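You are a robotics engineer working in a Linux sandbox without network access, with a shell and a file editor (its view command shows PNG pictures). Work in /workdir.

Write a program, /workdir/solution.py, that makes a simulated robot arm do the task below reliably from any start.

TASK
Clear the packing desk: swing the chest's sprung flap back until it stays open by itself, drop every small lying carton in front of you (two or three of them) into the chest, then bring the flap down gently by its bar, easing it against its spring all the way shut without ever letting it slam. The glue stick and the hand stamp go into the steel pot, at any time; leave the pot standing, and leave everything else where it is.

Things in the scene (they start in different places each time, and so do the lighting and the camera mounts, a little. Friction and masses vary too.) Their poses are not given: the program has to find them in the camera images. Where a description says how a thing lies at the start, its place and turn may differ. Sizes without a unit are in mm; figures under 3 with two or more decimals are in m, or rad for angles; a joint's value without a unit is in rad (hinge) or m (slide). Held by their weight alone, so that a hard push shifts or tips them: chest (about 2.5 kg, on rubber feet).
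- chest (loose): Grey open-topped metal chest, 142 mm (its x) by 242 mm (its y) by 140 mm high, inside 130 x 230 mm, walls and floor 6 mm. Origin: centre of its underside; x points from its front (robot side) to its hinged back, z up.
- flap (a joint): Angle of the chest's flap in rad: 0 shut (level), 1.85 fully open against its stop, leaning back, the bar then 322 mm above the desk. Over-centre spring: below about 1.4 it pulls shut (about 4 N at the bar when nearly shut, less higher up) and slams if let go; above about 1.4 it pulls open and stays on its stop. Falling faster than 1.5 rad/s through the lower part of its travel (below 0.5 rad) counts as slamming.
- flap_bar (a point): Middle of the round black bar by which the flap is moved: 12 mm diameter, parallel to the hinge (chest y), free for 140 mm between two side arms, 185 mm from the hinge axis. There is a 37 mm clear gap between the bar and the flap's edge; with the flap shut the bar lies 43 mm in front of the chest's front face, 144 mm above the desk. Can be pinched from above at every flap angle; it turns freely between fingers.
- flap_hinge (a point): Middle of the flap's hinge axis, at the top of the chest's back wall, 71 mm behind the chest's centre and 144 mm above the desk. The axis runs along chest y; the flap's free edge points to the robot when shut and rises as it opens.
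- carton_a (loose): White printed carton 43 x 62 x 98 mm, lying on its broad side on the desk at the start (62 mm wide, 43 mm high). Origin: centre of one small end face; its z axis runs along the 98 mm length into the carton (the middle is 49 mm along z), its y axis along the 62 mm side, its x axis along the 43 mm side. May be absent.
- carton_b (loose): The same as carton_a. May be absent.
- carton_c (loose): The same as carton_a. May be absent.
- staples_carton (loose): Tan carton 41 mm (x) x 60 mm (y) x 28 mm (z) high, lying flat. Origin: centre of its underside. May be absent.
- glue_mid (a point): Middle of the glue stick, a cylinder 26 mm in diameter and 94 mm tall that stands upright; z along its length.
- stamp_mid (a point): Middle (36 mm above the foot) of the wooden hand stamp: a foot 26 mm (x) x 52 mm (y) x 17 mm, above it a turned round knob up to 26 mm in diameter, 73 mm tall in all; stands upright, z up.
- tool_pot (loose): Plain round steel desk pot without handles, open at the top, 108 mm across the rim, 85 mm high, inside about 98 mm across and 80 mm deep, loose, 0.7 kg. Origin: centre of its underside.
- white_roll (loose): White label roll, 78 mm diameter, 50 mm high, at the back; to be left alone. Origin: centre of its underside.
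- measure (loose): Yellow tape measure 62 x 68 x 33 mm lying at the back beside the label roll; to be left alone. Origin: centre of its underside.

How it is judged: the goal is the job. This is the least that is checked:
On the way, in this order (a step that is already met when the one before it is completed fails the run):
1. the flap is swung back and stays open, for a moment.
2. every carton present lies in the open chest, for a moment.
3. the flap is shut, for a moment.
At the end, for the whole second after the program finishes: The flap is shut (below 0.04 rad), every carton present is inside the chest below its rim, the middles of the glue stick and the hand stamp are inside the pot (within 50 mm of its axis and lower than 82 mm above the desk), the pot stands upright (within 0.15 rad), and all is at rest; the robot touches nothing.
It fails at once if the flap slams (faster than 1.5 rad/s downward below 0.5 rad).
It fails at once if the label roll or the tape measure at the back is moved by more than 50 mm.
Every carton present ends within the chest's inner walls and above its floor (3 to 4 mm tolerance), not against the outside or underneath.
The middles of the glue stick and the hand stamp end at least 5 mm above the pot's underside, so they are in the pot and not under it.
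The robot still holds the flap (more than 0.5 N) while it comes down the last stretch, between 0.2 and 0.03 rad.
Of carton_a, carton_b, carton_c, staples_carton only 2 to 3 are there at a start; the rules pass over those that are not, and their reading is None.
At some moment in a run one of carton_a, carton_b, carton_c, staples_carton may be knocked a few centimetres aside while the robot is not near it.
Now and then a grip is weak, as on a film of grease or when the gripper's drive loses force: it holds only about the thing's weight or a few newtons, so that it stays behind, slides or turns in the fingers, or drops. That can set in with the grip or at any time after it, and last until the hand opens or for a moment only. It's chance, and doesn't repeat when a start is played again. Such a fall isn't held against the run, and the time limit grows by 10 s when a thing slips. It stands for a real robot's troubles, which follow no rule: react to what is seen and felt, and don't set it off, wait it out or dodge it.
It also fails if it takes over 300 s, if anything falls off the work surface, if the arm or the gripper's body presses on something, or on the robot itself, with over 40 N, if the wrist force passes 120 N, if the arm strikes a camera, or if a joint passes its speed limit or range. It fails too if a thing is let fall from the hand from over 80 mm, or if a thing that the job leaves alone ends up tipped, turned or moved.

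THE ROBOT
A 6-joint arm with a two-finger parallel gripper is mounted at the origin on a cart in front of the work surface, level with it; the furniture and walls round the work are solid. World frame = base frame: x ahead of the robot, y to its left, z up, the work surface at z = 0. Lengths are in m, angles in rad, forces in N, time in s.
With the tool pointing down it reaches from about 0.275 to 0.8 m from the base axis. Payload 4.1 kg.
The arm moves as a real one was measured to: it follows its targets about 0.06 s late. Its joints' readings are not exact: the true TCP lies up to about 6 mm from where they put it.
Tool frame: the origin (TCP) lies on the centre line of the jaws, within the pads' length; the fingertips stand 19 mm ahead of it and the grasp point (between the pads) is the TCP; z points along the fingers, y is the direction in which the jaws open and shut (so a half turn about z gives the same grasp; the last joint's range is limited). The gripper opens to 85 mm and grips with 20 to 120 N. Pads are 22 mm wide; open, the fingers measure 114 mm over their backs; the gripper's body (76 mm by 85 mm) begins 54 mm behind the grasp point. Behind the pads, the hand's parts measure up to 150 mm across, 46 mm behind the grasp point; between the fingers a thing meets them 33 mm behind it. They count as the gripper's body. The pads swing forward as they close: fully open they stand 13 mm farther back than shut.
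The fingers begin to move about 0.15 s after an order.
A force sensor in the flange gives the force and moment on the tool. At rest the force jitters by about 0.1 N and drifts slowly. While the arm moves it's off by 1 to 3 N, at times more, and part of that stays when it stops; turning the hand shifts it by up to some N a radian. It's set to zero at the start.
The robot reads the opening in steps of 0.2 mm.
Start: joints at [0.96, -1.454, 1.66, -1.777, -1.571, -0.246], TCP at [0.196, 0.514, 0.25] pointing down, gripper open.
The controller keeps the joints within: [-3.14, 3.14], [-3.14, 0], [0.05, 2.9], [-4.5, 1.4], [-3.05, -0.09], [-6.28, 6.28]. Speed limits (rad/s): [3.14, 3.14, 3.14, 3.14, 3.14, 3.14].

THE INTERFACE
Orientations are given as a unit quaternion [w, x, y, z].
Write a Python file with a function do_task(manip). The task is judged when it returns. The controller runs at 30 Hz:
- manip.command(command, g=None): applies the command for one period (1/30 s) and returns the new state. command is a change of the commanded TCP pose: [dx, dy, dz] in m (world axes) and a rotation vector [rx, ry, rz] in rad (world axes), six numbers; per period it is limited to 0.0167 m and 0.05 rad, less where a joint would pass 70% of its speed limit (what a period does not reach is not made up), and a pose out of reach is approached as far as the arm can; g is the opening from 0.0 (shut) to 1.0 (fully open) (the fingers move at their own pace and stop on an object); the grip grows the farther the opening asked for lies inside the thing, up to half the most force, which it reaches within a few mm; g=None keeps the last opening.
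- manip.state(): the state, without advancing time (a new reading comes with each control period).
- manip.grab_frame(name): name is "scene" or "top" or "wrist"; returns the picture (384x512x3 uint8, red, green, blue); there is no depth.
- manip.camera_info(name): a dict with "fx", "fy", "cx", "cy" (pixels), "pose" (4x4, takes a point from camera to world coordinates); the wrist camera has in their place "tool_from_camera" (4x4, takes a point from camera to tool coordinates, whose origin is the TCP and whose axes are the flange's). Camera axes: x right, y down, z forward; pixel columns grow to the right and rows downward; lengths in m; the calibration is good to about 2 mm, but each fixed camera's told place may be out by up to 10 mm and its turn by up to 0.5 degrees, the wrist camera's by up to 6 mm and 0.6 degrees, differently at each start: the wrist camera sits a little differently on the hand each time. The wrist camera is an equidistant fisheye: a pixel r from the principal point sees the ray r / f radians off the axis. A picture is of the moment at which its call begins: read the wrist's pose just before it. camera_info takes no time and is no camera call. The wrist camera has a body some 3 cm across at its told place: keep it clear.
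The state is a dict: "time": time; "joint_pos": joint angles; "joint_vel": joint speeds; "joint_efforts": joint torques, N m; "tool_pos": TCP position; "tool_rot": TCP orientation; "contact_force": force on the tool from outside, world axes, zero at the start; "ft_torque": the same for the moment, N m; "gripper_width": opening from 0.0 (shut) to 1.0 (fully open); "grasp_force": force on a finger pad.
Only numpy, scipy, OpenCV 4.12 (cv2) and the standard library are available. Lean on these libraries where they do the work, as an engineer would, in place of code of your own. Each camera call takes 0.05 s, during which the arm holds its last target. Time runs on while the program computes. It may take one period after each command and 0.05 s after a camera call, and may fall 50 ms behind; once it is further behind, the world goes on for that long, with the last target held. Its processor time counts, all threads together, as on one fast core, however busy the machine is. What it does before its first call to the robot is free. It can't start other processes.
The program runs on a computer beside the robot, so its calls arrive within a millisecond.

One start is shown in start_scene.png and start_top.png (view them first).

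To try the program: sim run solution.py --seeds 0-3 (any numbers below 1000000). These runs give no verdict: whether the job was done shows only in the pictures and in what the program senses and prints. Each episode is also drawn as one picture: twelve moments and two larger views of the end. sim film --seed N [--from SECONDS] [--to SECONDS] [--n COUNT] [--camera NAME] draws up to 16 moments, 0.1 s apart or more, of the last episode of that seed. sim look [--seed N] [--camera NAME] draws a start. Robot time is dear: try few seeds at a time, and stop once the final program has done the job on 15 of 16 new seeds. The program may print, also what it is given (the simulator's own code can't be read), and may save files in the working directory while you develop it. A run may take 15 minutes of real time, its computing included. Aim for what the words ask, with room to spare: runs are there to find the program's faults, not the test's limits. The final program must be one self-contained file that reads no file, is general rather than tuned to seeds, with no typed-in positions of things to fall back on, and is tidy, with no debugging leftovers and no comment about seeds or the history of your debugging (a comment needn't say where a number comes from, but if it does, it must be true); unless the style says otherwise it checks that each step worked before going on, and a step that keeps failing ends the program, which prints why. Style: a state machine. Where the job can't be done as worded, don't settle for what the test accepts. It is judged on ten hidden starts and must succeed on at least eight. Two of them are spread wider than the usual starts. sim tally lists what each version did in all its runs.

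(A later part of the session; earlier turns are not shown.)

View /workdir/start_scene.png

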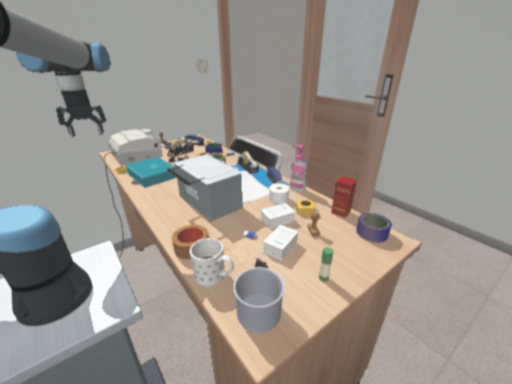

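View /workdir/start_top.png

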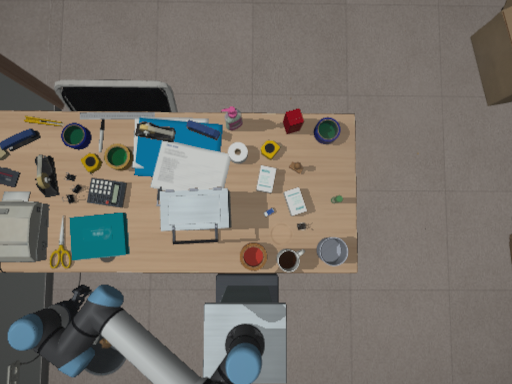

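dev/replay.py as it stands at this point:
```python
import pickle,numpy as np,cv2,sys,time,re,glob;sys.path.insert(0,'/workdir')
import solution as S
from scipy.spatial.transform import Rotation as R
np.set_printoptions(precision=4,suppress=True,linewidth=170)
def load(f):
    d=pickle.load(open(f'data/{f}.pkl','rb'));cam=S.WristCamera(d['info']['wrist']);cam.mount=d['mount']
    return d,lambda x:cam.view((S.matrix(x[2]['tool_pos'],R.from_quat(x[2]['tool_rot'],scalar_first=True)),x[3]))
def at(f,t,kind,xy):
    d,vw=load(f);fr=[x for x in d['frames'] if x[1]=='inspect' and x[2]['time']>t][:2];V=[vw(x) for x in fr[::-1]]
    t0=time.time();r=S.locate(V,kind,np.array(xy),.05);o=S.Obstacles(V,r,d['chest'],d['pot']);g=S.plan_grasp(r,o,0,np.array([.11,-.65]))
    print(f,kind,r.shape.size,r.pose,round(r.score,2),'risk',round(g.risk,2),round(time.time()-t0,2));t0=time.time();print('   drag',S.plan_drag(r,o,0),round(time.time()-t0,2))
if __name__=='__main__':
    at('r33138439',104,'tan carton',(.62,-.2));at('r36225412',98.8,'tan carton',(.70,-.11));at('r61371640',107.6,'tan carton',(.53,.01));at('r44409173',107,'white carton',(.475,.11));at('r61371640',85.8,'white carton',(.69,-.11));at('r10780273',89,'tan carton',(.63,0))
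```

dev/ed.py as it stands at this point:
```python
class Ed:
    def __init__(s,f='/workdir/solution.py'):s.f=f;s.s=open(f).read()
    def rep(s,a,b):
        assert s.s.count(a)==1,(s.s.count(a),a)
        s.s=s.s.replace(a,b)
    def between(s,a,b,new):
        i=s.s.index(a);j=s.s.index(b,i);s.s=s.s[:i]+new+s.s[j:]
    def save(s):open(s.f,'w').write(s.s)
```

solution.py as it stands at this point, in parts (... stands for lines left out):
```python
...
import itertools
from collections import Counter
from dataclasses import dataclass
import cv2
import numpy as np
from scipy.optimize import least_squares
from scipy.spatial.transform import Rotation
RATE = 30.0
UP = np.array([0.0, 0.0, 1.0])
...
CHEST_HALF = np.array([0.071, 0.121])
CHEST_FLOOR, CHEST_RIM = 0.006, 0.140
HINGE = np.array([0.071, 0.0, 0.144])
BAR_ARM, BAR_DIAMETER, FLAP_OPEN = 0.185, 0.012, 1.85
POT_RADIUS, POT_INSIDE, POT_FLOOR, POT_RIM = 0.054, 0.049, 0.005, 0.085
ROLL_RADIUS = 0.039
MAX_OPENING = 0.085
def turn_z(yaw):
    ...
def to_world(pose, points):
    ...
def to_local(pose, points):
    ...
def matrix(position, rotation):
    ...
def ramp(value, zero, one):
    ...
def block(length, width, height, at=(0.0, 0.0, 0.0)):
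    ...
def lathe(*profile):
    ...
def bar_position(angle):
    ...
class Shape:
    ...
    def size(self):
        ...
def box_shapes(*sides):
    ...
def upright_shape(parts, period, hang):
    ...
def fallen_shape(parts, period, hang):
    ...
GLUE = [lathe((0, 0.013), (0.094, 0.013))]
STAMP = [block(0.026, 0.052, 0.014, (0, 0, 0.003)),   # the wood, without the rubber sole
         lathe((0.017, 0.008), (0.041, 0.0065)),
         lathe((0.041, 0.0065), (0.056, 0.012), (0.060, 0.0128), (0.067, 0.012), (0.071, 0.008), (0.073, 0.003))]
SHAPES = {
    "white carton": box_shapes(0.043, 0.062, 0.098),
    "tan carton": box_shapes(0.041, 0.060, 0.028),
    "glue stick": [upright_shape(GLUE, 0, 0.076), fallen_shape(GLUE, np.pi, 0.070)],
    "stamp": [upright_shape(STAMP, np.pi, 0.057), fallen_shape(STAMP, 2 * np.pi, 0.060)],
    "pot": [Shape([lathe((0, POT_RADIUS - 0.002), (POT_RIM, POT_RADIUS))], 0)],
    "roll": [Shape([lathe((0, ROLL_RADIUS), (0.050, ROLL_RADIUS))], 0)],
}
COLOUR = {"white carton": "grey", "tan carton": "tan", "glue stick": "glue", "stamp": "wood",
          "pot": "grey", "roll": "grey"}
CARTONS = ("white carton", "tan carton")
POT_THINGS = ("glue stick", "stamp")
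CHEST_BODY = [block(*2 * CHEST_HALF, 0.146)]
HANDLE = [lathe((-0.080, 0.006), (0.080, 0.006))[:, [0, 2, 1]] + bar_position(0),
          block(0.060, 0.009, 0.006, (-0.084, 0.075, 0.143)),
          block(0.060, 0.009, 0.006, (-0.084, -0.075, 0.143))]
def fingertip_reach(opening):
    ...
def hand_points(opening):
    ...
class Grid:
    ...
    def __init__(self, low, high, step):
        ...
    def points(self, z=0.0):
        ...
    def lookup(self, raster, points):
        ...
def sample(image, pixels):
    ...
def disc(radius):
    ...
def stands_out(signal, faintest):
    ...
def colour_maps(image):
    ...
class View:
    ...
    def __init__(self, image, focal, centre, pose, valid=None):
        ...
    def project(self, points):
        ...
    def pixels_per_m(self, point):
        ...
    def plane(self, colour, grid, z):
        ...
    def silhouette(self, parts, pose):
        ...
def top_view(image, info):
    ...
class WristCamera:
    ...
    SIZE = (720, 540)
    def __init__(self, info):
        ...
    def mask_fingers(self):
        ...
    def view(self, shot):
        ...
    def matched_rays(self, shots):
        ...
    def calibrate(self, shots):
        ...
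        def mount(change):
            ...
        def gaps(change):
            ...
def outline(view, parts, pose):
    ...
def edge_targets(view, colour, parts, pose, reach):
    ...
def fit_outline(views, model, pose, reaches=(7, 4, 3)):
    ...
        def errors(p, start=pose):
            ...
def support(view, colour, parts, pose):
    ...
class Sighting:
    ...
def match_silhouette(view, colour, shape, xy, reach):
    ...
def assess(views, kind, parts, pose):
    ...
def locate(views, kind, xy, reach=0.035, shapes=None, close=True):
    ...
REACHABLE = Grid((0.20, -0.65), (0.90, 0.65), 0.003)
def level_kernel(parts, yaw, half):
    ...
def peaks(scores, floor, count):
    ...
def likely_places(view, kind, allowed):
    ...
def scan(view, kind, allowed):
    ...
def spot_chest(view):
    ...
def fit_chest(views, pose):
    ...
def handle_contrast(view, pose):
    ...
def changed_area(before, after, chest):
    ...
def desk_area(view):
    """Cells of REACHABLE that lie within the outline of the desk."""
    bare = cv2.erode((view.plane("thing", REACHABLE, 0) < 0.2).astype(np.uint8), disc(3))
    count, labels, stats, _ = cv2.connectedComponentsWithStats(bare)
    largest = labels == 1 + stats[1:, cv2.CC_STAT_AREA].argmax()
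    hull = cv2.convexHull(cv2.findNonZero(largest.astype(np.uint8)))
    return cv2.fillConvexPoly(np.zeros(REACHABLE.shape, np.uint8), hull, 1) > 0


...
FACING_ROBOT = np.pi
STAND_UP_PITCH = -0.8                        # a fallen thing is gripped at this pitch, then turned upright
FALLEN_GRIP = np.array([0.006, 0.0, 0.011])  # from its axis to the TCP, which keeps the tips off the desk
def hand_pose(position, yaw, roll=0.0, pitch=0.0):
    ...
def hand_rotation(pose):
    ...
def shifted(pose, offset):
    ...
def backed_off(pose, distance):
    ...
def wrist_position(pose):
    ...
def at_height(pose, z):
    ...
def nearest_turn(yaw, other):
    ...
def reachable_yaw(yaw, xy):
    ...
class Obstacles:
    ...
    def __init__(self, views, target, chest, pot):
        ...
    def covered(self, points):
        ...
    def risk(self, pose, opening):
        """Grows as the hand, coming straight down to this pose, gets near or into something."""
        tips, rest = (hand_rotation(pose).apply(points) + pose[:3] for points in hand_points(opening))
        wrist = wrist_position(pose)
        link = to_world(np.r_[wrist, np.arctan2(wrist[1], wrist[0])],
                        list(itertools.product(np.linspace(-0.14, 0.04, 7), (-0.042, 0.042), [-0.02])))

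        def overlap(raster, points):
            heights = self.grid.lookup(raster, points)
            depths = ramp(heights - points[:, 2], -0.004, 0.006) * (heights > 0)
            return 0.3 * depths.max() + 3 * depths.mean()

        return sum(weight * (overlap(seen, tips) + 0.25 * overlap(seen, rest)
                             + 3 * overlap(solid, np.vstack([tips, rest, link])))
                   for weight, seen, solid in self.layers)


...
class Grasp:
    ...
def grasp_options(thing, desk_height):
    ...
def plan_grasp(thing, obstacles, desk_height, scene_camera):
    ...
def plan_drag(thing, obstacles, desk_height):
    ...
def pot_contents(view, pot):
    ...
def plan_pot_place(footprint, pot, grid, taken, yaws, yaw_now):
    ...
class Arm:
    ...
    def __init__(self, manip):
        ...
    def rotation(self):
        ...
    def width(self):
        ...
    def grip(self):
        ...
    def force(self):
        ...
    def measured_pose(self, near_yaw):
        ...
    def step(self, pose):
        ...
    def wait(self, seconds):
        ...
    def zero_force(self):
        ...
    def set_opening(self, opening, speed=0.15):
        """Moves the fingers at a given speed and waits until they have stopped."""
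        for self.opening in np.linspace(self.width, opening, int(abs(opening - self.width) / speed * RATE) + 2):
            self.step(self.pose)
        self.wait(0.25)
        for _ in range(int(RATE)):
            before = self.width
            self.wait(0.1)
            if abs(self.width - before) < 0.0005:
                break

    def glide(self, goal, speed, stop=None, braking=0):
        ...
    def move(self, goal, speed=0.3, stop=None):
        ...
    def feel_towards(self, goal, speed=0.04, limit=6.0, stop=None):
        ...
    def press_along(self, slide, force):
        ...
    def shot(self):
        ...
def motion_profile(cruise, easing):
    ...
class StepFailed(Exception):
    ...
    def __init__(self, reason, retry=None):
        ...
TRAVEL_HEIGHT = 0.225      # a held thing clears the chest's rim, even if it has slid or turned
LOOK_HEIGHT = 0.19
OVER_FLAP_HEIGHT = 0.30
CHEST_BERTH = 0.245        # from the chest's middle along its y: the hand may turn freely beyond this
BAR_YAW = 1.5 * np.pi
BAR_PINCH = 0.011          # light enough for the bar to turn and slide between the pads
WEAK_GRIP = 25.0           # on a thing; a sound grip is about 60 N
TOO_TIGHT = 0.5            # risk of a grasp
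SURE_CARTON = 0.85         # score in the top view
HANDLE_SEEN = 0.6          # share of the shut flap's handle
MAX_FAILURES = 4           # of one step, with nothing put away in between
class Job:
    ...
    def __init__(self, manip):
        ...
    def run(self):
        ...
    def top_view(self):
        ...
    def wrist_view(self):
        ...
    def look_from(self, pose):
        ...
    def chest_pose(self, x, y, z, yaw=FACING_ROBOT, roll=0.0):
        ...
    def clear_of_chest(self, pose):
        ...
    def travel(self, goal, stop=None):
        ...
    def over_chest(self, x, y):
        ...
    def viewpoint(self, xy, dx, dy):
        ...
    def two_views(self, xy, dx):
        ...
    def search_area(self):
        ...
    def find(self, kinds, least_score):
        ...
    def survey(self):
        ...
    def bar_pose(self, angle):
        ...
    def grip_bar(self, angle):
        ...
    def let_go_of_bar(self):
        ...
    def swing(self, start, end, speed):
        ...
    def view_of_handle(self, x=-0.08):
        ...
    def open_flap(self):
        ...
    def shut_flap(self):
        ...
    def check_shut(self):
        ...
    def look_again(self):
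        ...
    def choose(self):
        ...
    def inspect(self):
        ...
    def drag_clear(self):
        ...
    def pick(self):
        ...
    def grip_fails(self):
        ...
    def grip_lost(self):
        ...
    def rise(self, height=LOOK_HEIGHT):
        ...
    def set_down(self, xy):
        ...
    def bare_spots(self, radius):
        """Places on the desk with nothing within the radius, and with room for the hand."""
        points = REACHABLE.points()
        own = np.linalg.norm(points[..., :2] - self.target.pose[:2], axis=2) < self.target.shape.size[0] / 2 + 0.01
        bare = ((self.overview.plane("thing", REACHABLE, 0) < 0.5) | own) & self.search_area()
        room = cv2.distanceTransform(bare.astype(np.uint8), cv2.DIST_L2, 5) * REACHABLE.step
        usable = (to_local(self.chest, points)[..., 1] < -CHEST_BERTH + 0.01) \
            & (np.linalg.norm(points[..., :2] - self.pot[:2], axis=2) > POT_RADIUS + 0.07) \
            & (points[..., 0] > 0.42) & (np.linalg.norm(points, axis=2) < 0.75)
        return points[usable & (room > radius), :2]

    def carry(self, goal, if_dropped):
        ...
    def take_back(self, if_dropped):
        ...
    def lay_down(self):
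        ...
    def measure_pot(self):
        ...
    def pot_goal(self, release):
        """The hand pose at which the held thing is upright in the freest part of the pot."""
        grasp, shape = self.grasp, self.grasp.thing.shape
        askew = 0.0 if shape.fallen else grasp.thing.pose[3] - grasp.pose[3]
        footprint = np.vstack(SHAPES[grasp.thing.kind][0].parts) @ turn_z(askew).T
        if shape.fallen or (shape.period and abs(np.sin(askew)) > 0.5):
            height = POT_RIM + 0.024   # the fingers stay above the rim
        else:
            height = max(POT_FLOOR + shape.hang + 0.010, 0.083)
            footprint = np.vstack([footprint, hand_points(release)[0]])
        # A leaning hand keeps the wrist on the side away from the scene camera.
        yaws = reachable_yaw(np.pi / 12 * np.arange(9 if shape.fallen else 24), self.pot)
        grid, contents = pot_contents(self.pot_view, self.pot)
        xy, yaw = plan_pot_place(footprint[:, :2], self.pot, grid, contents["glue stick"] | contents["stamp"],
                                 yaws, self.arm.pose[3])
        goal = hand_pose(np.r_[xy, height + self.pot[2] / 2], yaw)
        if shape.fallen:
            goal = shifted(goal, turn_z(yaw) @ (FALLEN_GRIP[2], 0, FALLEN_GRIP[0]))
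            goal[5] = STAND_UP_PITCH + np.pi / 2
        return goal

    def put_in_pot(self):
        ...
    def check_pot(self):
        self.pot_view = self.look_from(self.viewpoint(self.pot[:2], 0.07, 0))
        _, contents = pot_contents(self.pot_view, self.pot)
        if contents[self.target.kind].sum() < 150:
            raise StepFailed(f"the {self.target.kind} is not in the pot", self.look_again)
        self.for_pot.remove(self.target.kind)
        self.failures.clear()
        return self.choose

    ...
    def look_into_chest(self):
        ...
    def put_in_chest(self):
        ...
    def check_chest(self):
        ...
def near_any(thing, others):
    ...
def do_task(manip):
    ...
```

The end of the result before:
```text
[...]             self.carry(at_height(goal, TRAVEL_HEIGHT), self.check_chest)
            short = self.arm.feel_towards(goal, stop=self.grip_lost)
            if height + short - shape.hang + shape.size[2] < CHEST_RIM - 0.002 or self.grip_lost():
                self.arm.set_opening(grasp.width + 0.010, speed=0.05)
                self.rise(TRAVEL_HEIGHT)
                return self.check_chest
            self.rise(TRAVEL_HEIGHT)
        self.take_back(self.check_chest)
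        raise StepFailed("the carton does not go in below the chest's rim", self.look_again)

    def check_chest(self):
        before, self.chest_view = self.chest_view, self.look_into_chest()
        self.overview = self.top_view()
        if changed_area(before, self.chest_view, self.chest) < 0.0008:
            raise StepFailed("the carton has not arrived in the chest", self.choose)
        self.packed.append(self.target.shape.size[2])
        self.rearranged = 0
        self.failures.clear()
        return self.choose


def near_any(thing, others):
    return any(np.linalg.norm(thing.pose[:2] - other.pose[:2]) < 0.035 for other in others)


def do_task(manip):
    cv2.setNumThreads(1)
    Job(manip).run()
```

```bash
cd /workdir; python3 - <<'E'
import sys;sys.path.insert(0,'dev')
import pickle,glob,os
from replay import *
for f in sorted(glob.glob('data/r*.pkl')):
    d,vw=load(os.path.basename(f)[:-4])
    print([[int(m.sum()) for m in S.pot_contents(vw(x),d['pot'])[1].values()] for x in d['frames'] if x[1]=='check_pot'],end=' ')
from ed import Ed
e=Ed();rep,between=e.rep,e.between
rep("count, labels, stats, _","_, labels, stats, _")
rep('''        for self.opening in np.linspace(self.width, opening, int(abs(opening - self.width) / speed * RATE) + 2):
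''','''        for between in np.linspace(self.width, opening, int(abs(opening - self.width) / speed * RATE) + 2):
            self.opening = between
''')
rep('''        usable = (to_local''','''        reach = np.linalg.norm(points, axis=2)
        usable = (to_local''')
rep("& (points[..., 0] > 0.42) & (np.linalg.norm(points, axis=2) < 0.75)","& (reach > 0.43) & (reach < 0.75)")
rep('''        xy, yaw = plan_pot_place(footprint[:, :2], self.pot, grid, contents["glue stick"] | contents["stamp"],
                                 yaws, self.arm.pose[3])
''','''        taken = np.any([cells & (kind not in self.for_pot) for kind, cells in contents.items()], axis=0)
        xy, yaw = plan_pot_place(footprint[:, :2], self.pot, grid, taken, yaws, self.arm.pose[3])
''')
rep("if contents[self.target.kind].sum() < 150:","if contents[self.target.kind].sum() < 200:   # mm^2")
rep('''        link = to_world(np.r_[wrist, np.arctan2(wrist[1], wrist[0])],
''','''        link = to_world(np.r_[wrist, np.arctan2(wrist[1], wrist[0])],   # the wrist's link towards the base
''')
e.save()
E
echo; sed -n '/^TRAVEL_HEIGHT/,/def shut_flap/p' solution.py | sed -n '1,175p' | tail -110 | head -5 >/dev/null; sim run solution.py --seeds 200-207 | tee log3.txt; sim tally | tail -2
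```

```text
[[726, 0], [740, 1059]] [[764, 0], [761, 996]] [[785, 0], [796, 1006]] [[740, 0], [770, 973]] [[808, 0], [811, 988]] [[795, 0], [796, 973]] [[760, 0], [771, 984]] [[751, 0], [772, 974]] [[729, 0], [727, 923]] [[835, 0], [825, 977]] [] [[781, 0], [784, 997]] [] [[751, 0], [776, 989]] [[685, 0]] [] [[746, 0], [746, 991]] [] [[834, 0], [835, 993]] [[692, 0], [697, 1083]] 
seed 200: ran (147.39 s, 4.96 s of it while the program computed)
  peaks (forces smoothed over 0.04 s; joint_speed as a share of its limit): {'wrist_N': 15.99, 'joint_speed': 0.68}
  printed:
    Done: 3 cartons in the shut chest, glue stick and stamp in the pot.
seed 201: ran (158.63 s, 5.15 s of it while the program computed)
  peaks (forces smoothed over 0.04 s; joint_speed as a share of its limit): {'wrist_N': 16.42, 'joint_speed': 0.67}
  printed:
    Step pick: the grip on the white carton gave way as it was lifted; going on with inspect.
    Done: 3 cartons in the shut chest, glue stick and stamp in the pot.
seed 202: ran (180.09 s, 5.31 s of it while the program computed)
  peaks (forces smoothed over 0.04 s; joint_speed as a share of its limit): {'wrist_N': 15.18, 'joint_speed': 0.69}
  printed:
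    Step pick: the grip on the white carton gave way as it was lifted; going on with inspect.
    Step pick: the grip on the white carton gave way as it was lifted; going on with inspect.
    Step pick: the grip on the white carton gave way as it was lifted; going on with inspect.
    Done: 3 cartons in the shut chest, glue stick and stamp in the pot.
seed 203: ran (141.84 s, 4.17 s of it while the program computed)
  peaks (forces smoothed over 0.04 s; joint_speed as a share of its limit): {'wrist_N': 16.53, 'joint_speed': 0.61}
  printed:
    Step pick: the grip on the white carton gave way as it was lifted; going on with inspect.
    Done: 2 cartons in the shut chest, glue stick and stamp in the pot.
seed 204: ran (128.29 s, 4.31 s of it while the program computed)
  peaks (forces smoothed over 0.04 s; joint_speed as a share of its limit): {'wrist_N': 15.71, 'joint_speed': 0.7}
  printed:
    Done: 2 cartons in the shut chest, glue stick and stamp in the pot.
seed 205: ran (152.83 s, 5.07 s of it while the program computed)
  peaks (forces smoothed over 0.04 s; joint_speed as a share of its limit): {'wrist_N': 15.05, 'joint_speed': 0.62}
  printed:
    Done: 3 cartons in the shut chest, glue stick and stamp in the pot.
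seed 206: ran (134.89 s, 4.49 s of it while the program computed)
  peaks (forces smoothed over 0.04 s; joint_speed as a share of its limit): {'wrist_N': 15.96, 'joint_speed': 0.7}
  printed:
    Step pick: the grip on the stamp gave way as it was lifted; going on with inspect.
    Done: 2 cartons in the shut chest, glue stick and stamp in the pot.
seed 207: ran (134.52 s, 4.47 s of it while the program computed)
  peaks (forces smoothed over 0.04 s; joint_speed as a share of its limit): {'wrist_N': 14.76, 'joint_speed': 0.7}
  printed:
    Done: 2 cartons in the shut chest, glue stick and stamp in the pot.
seed 200 drawn, picture: /workdir/pics/film_56_200.png
seed 201 drawn, picture: /workdir/pics/film_56_201.png
seed 202 drawn, picture: /workdir/pics/film_56_202.png
seed 203 drawn, picture: /workdir/pics/film_56_203.png
seed 204 drawn, picture: /workdir/pics/film_56_204.png
seed 205 drawn, picture: /workdir/pics/film_56_205.png
seed 206 drawn, picture: /workdir/pics/film_56_206.png
seed 207 drawn, picture: /workdir/pics/film_56_207.png
8 run
version 8, dev/wrap.py: 10 runs, on seeds 9,14-15,20-22,100; peak wrist force 22 N, highest fall 29 mm, largest shift of a thing to be left alone 0 mm
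version 9, solution.py as it stands: 8 runs, on seeds 200-207; peak wrist force 16 N, highest fall 29 mm, largest shift of a thing to be left alone 25 mm
```

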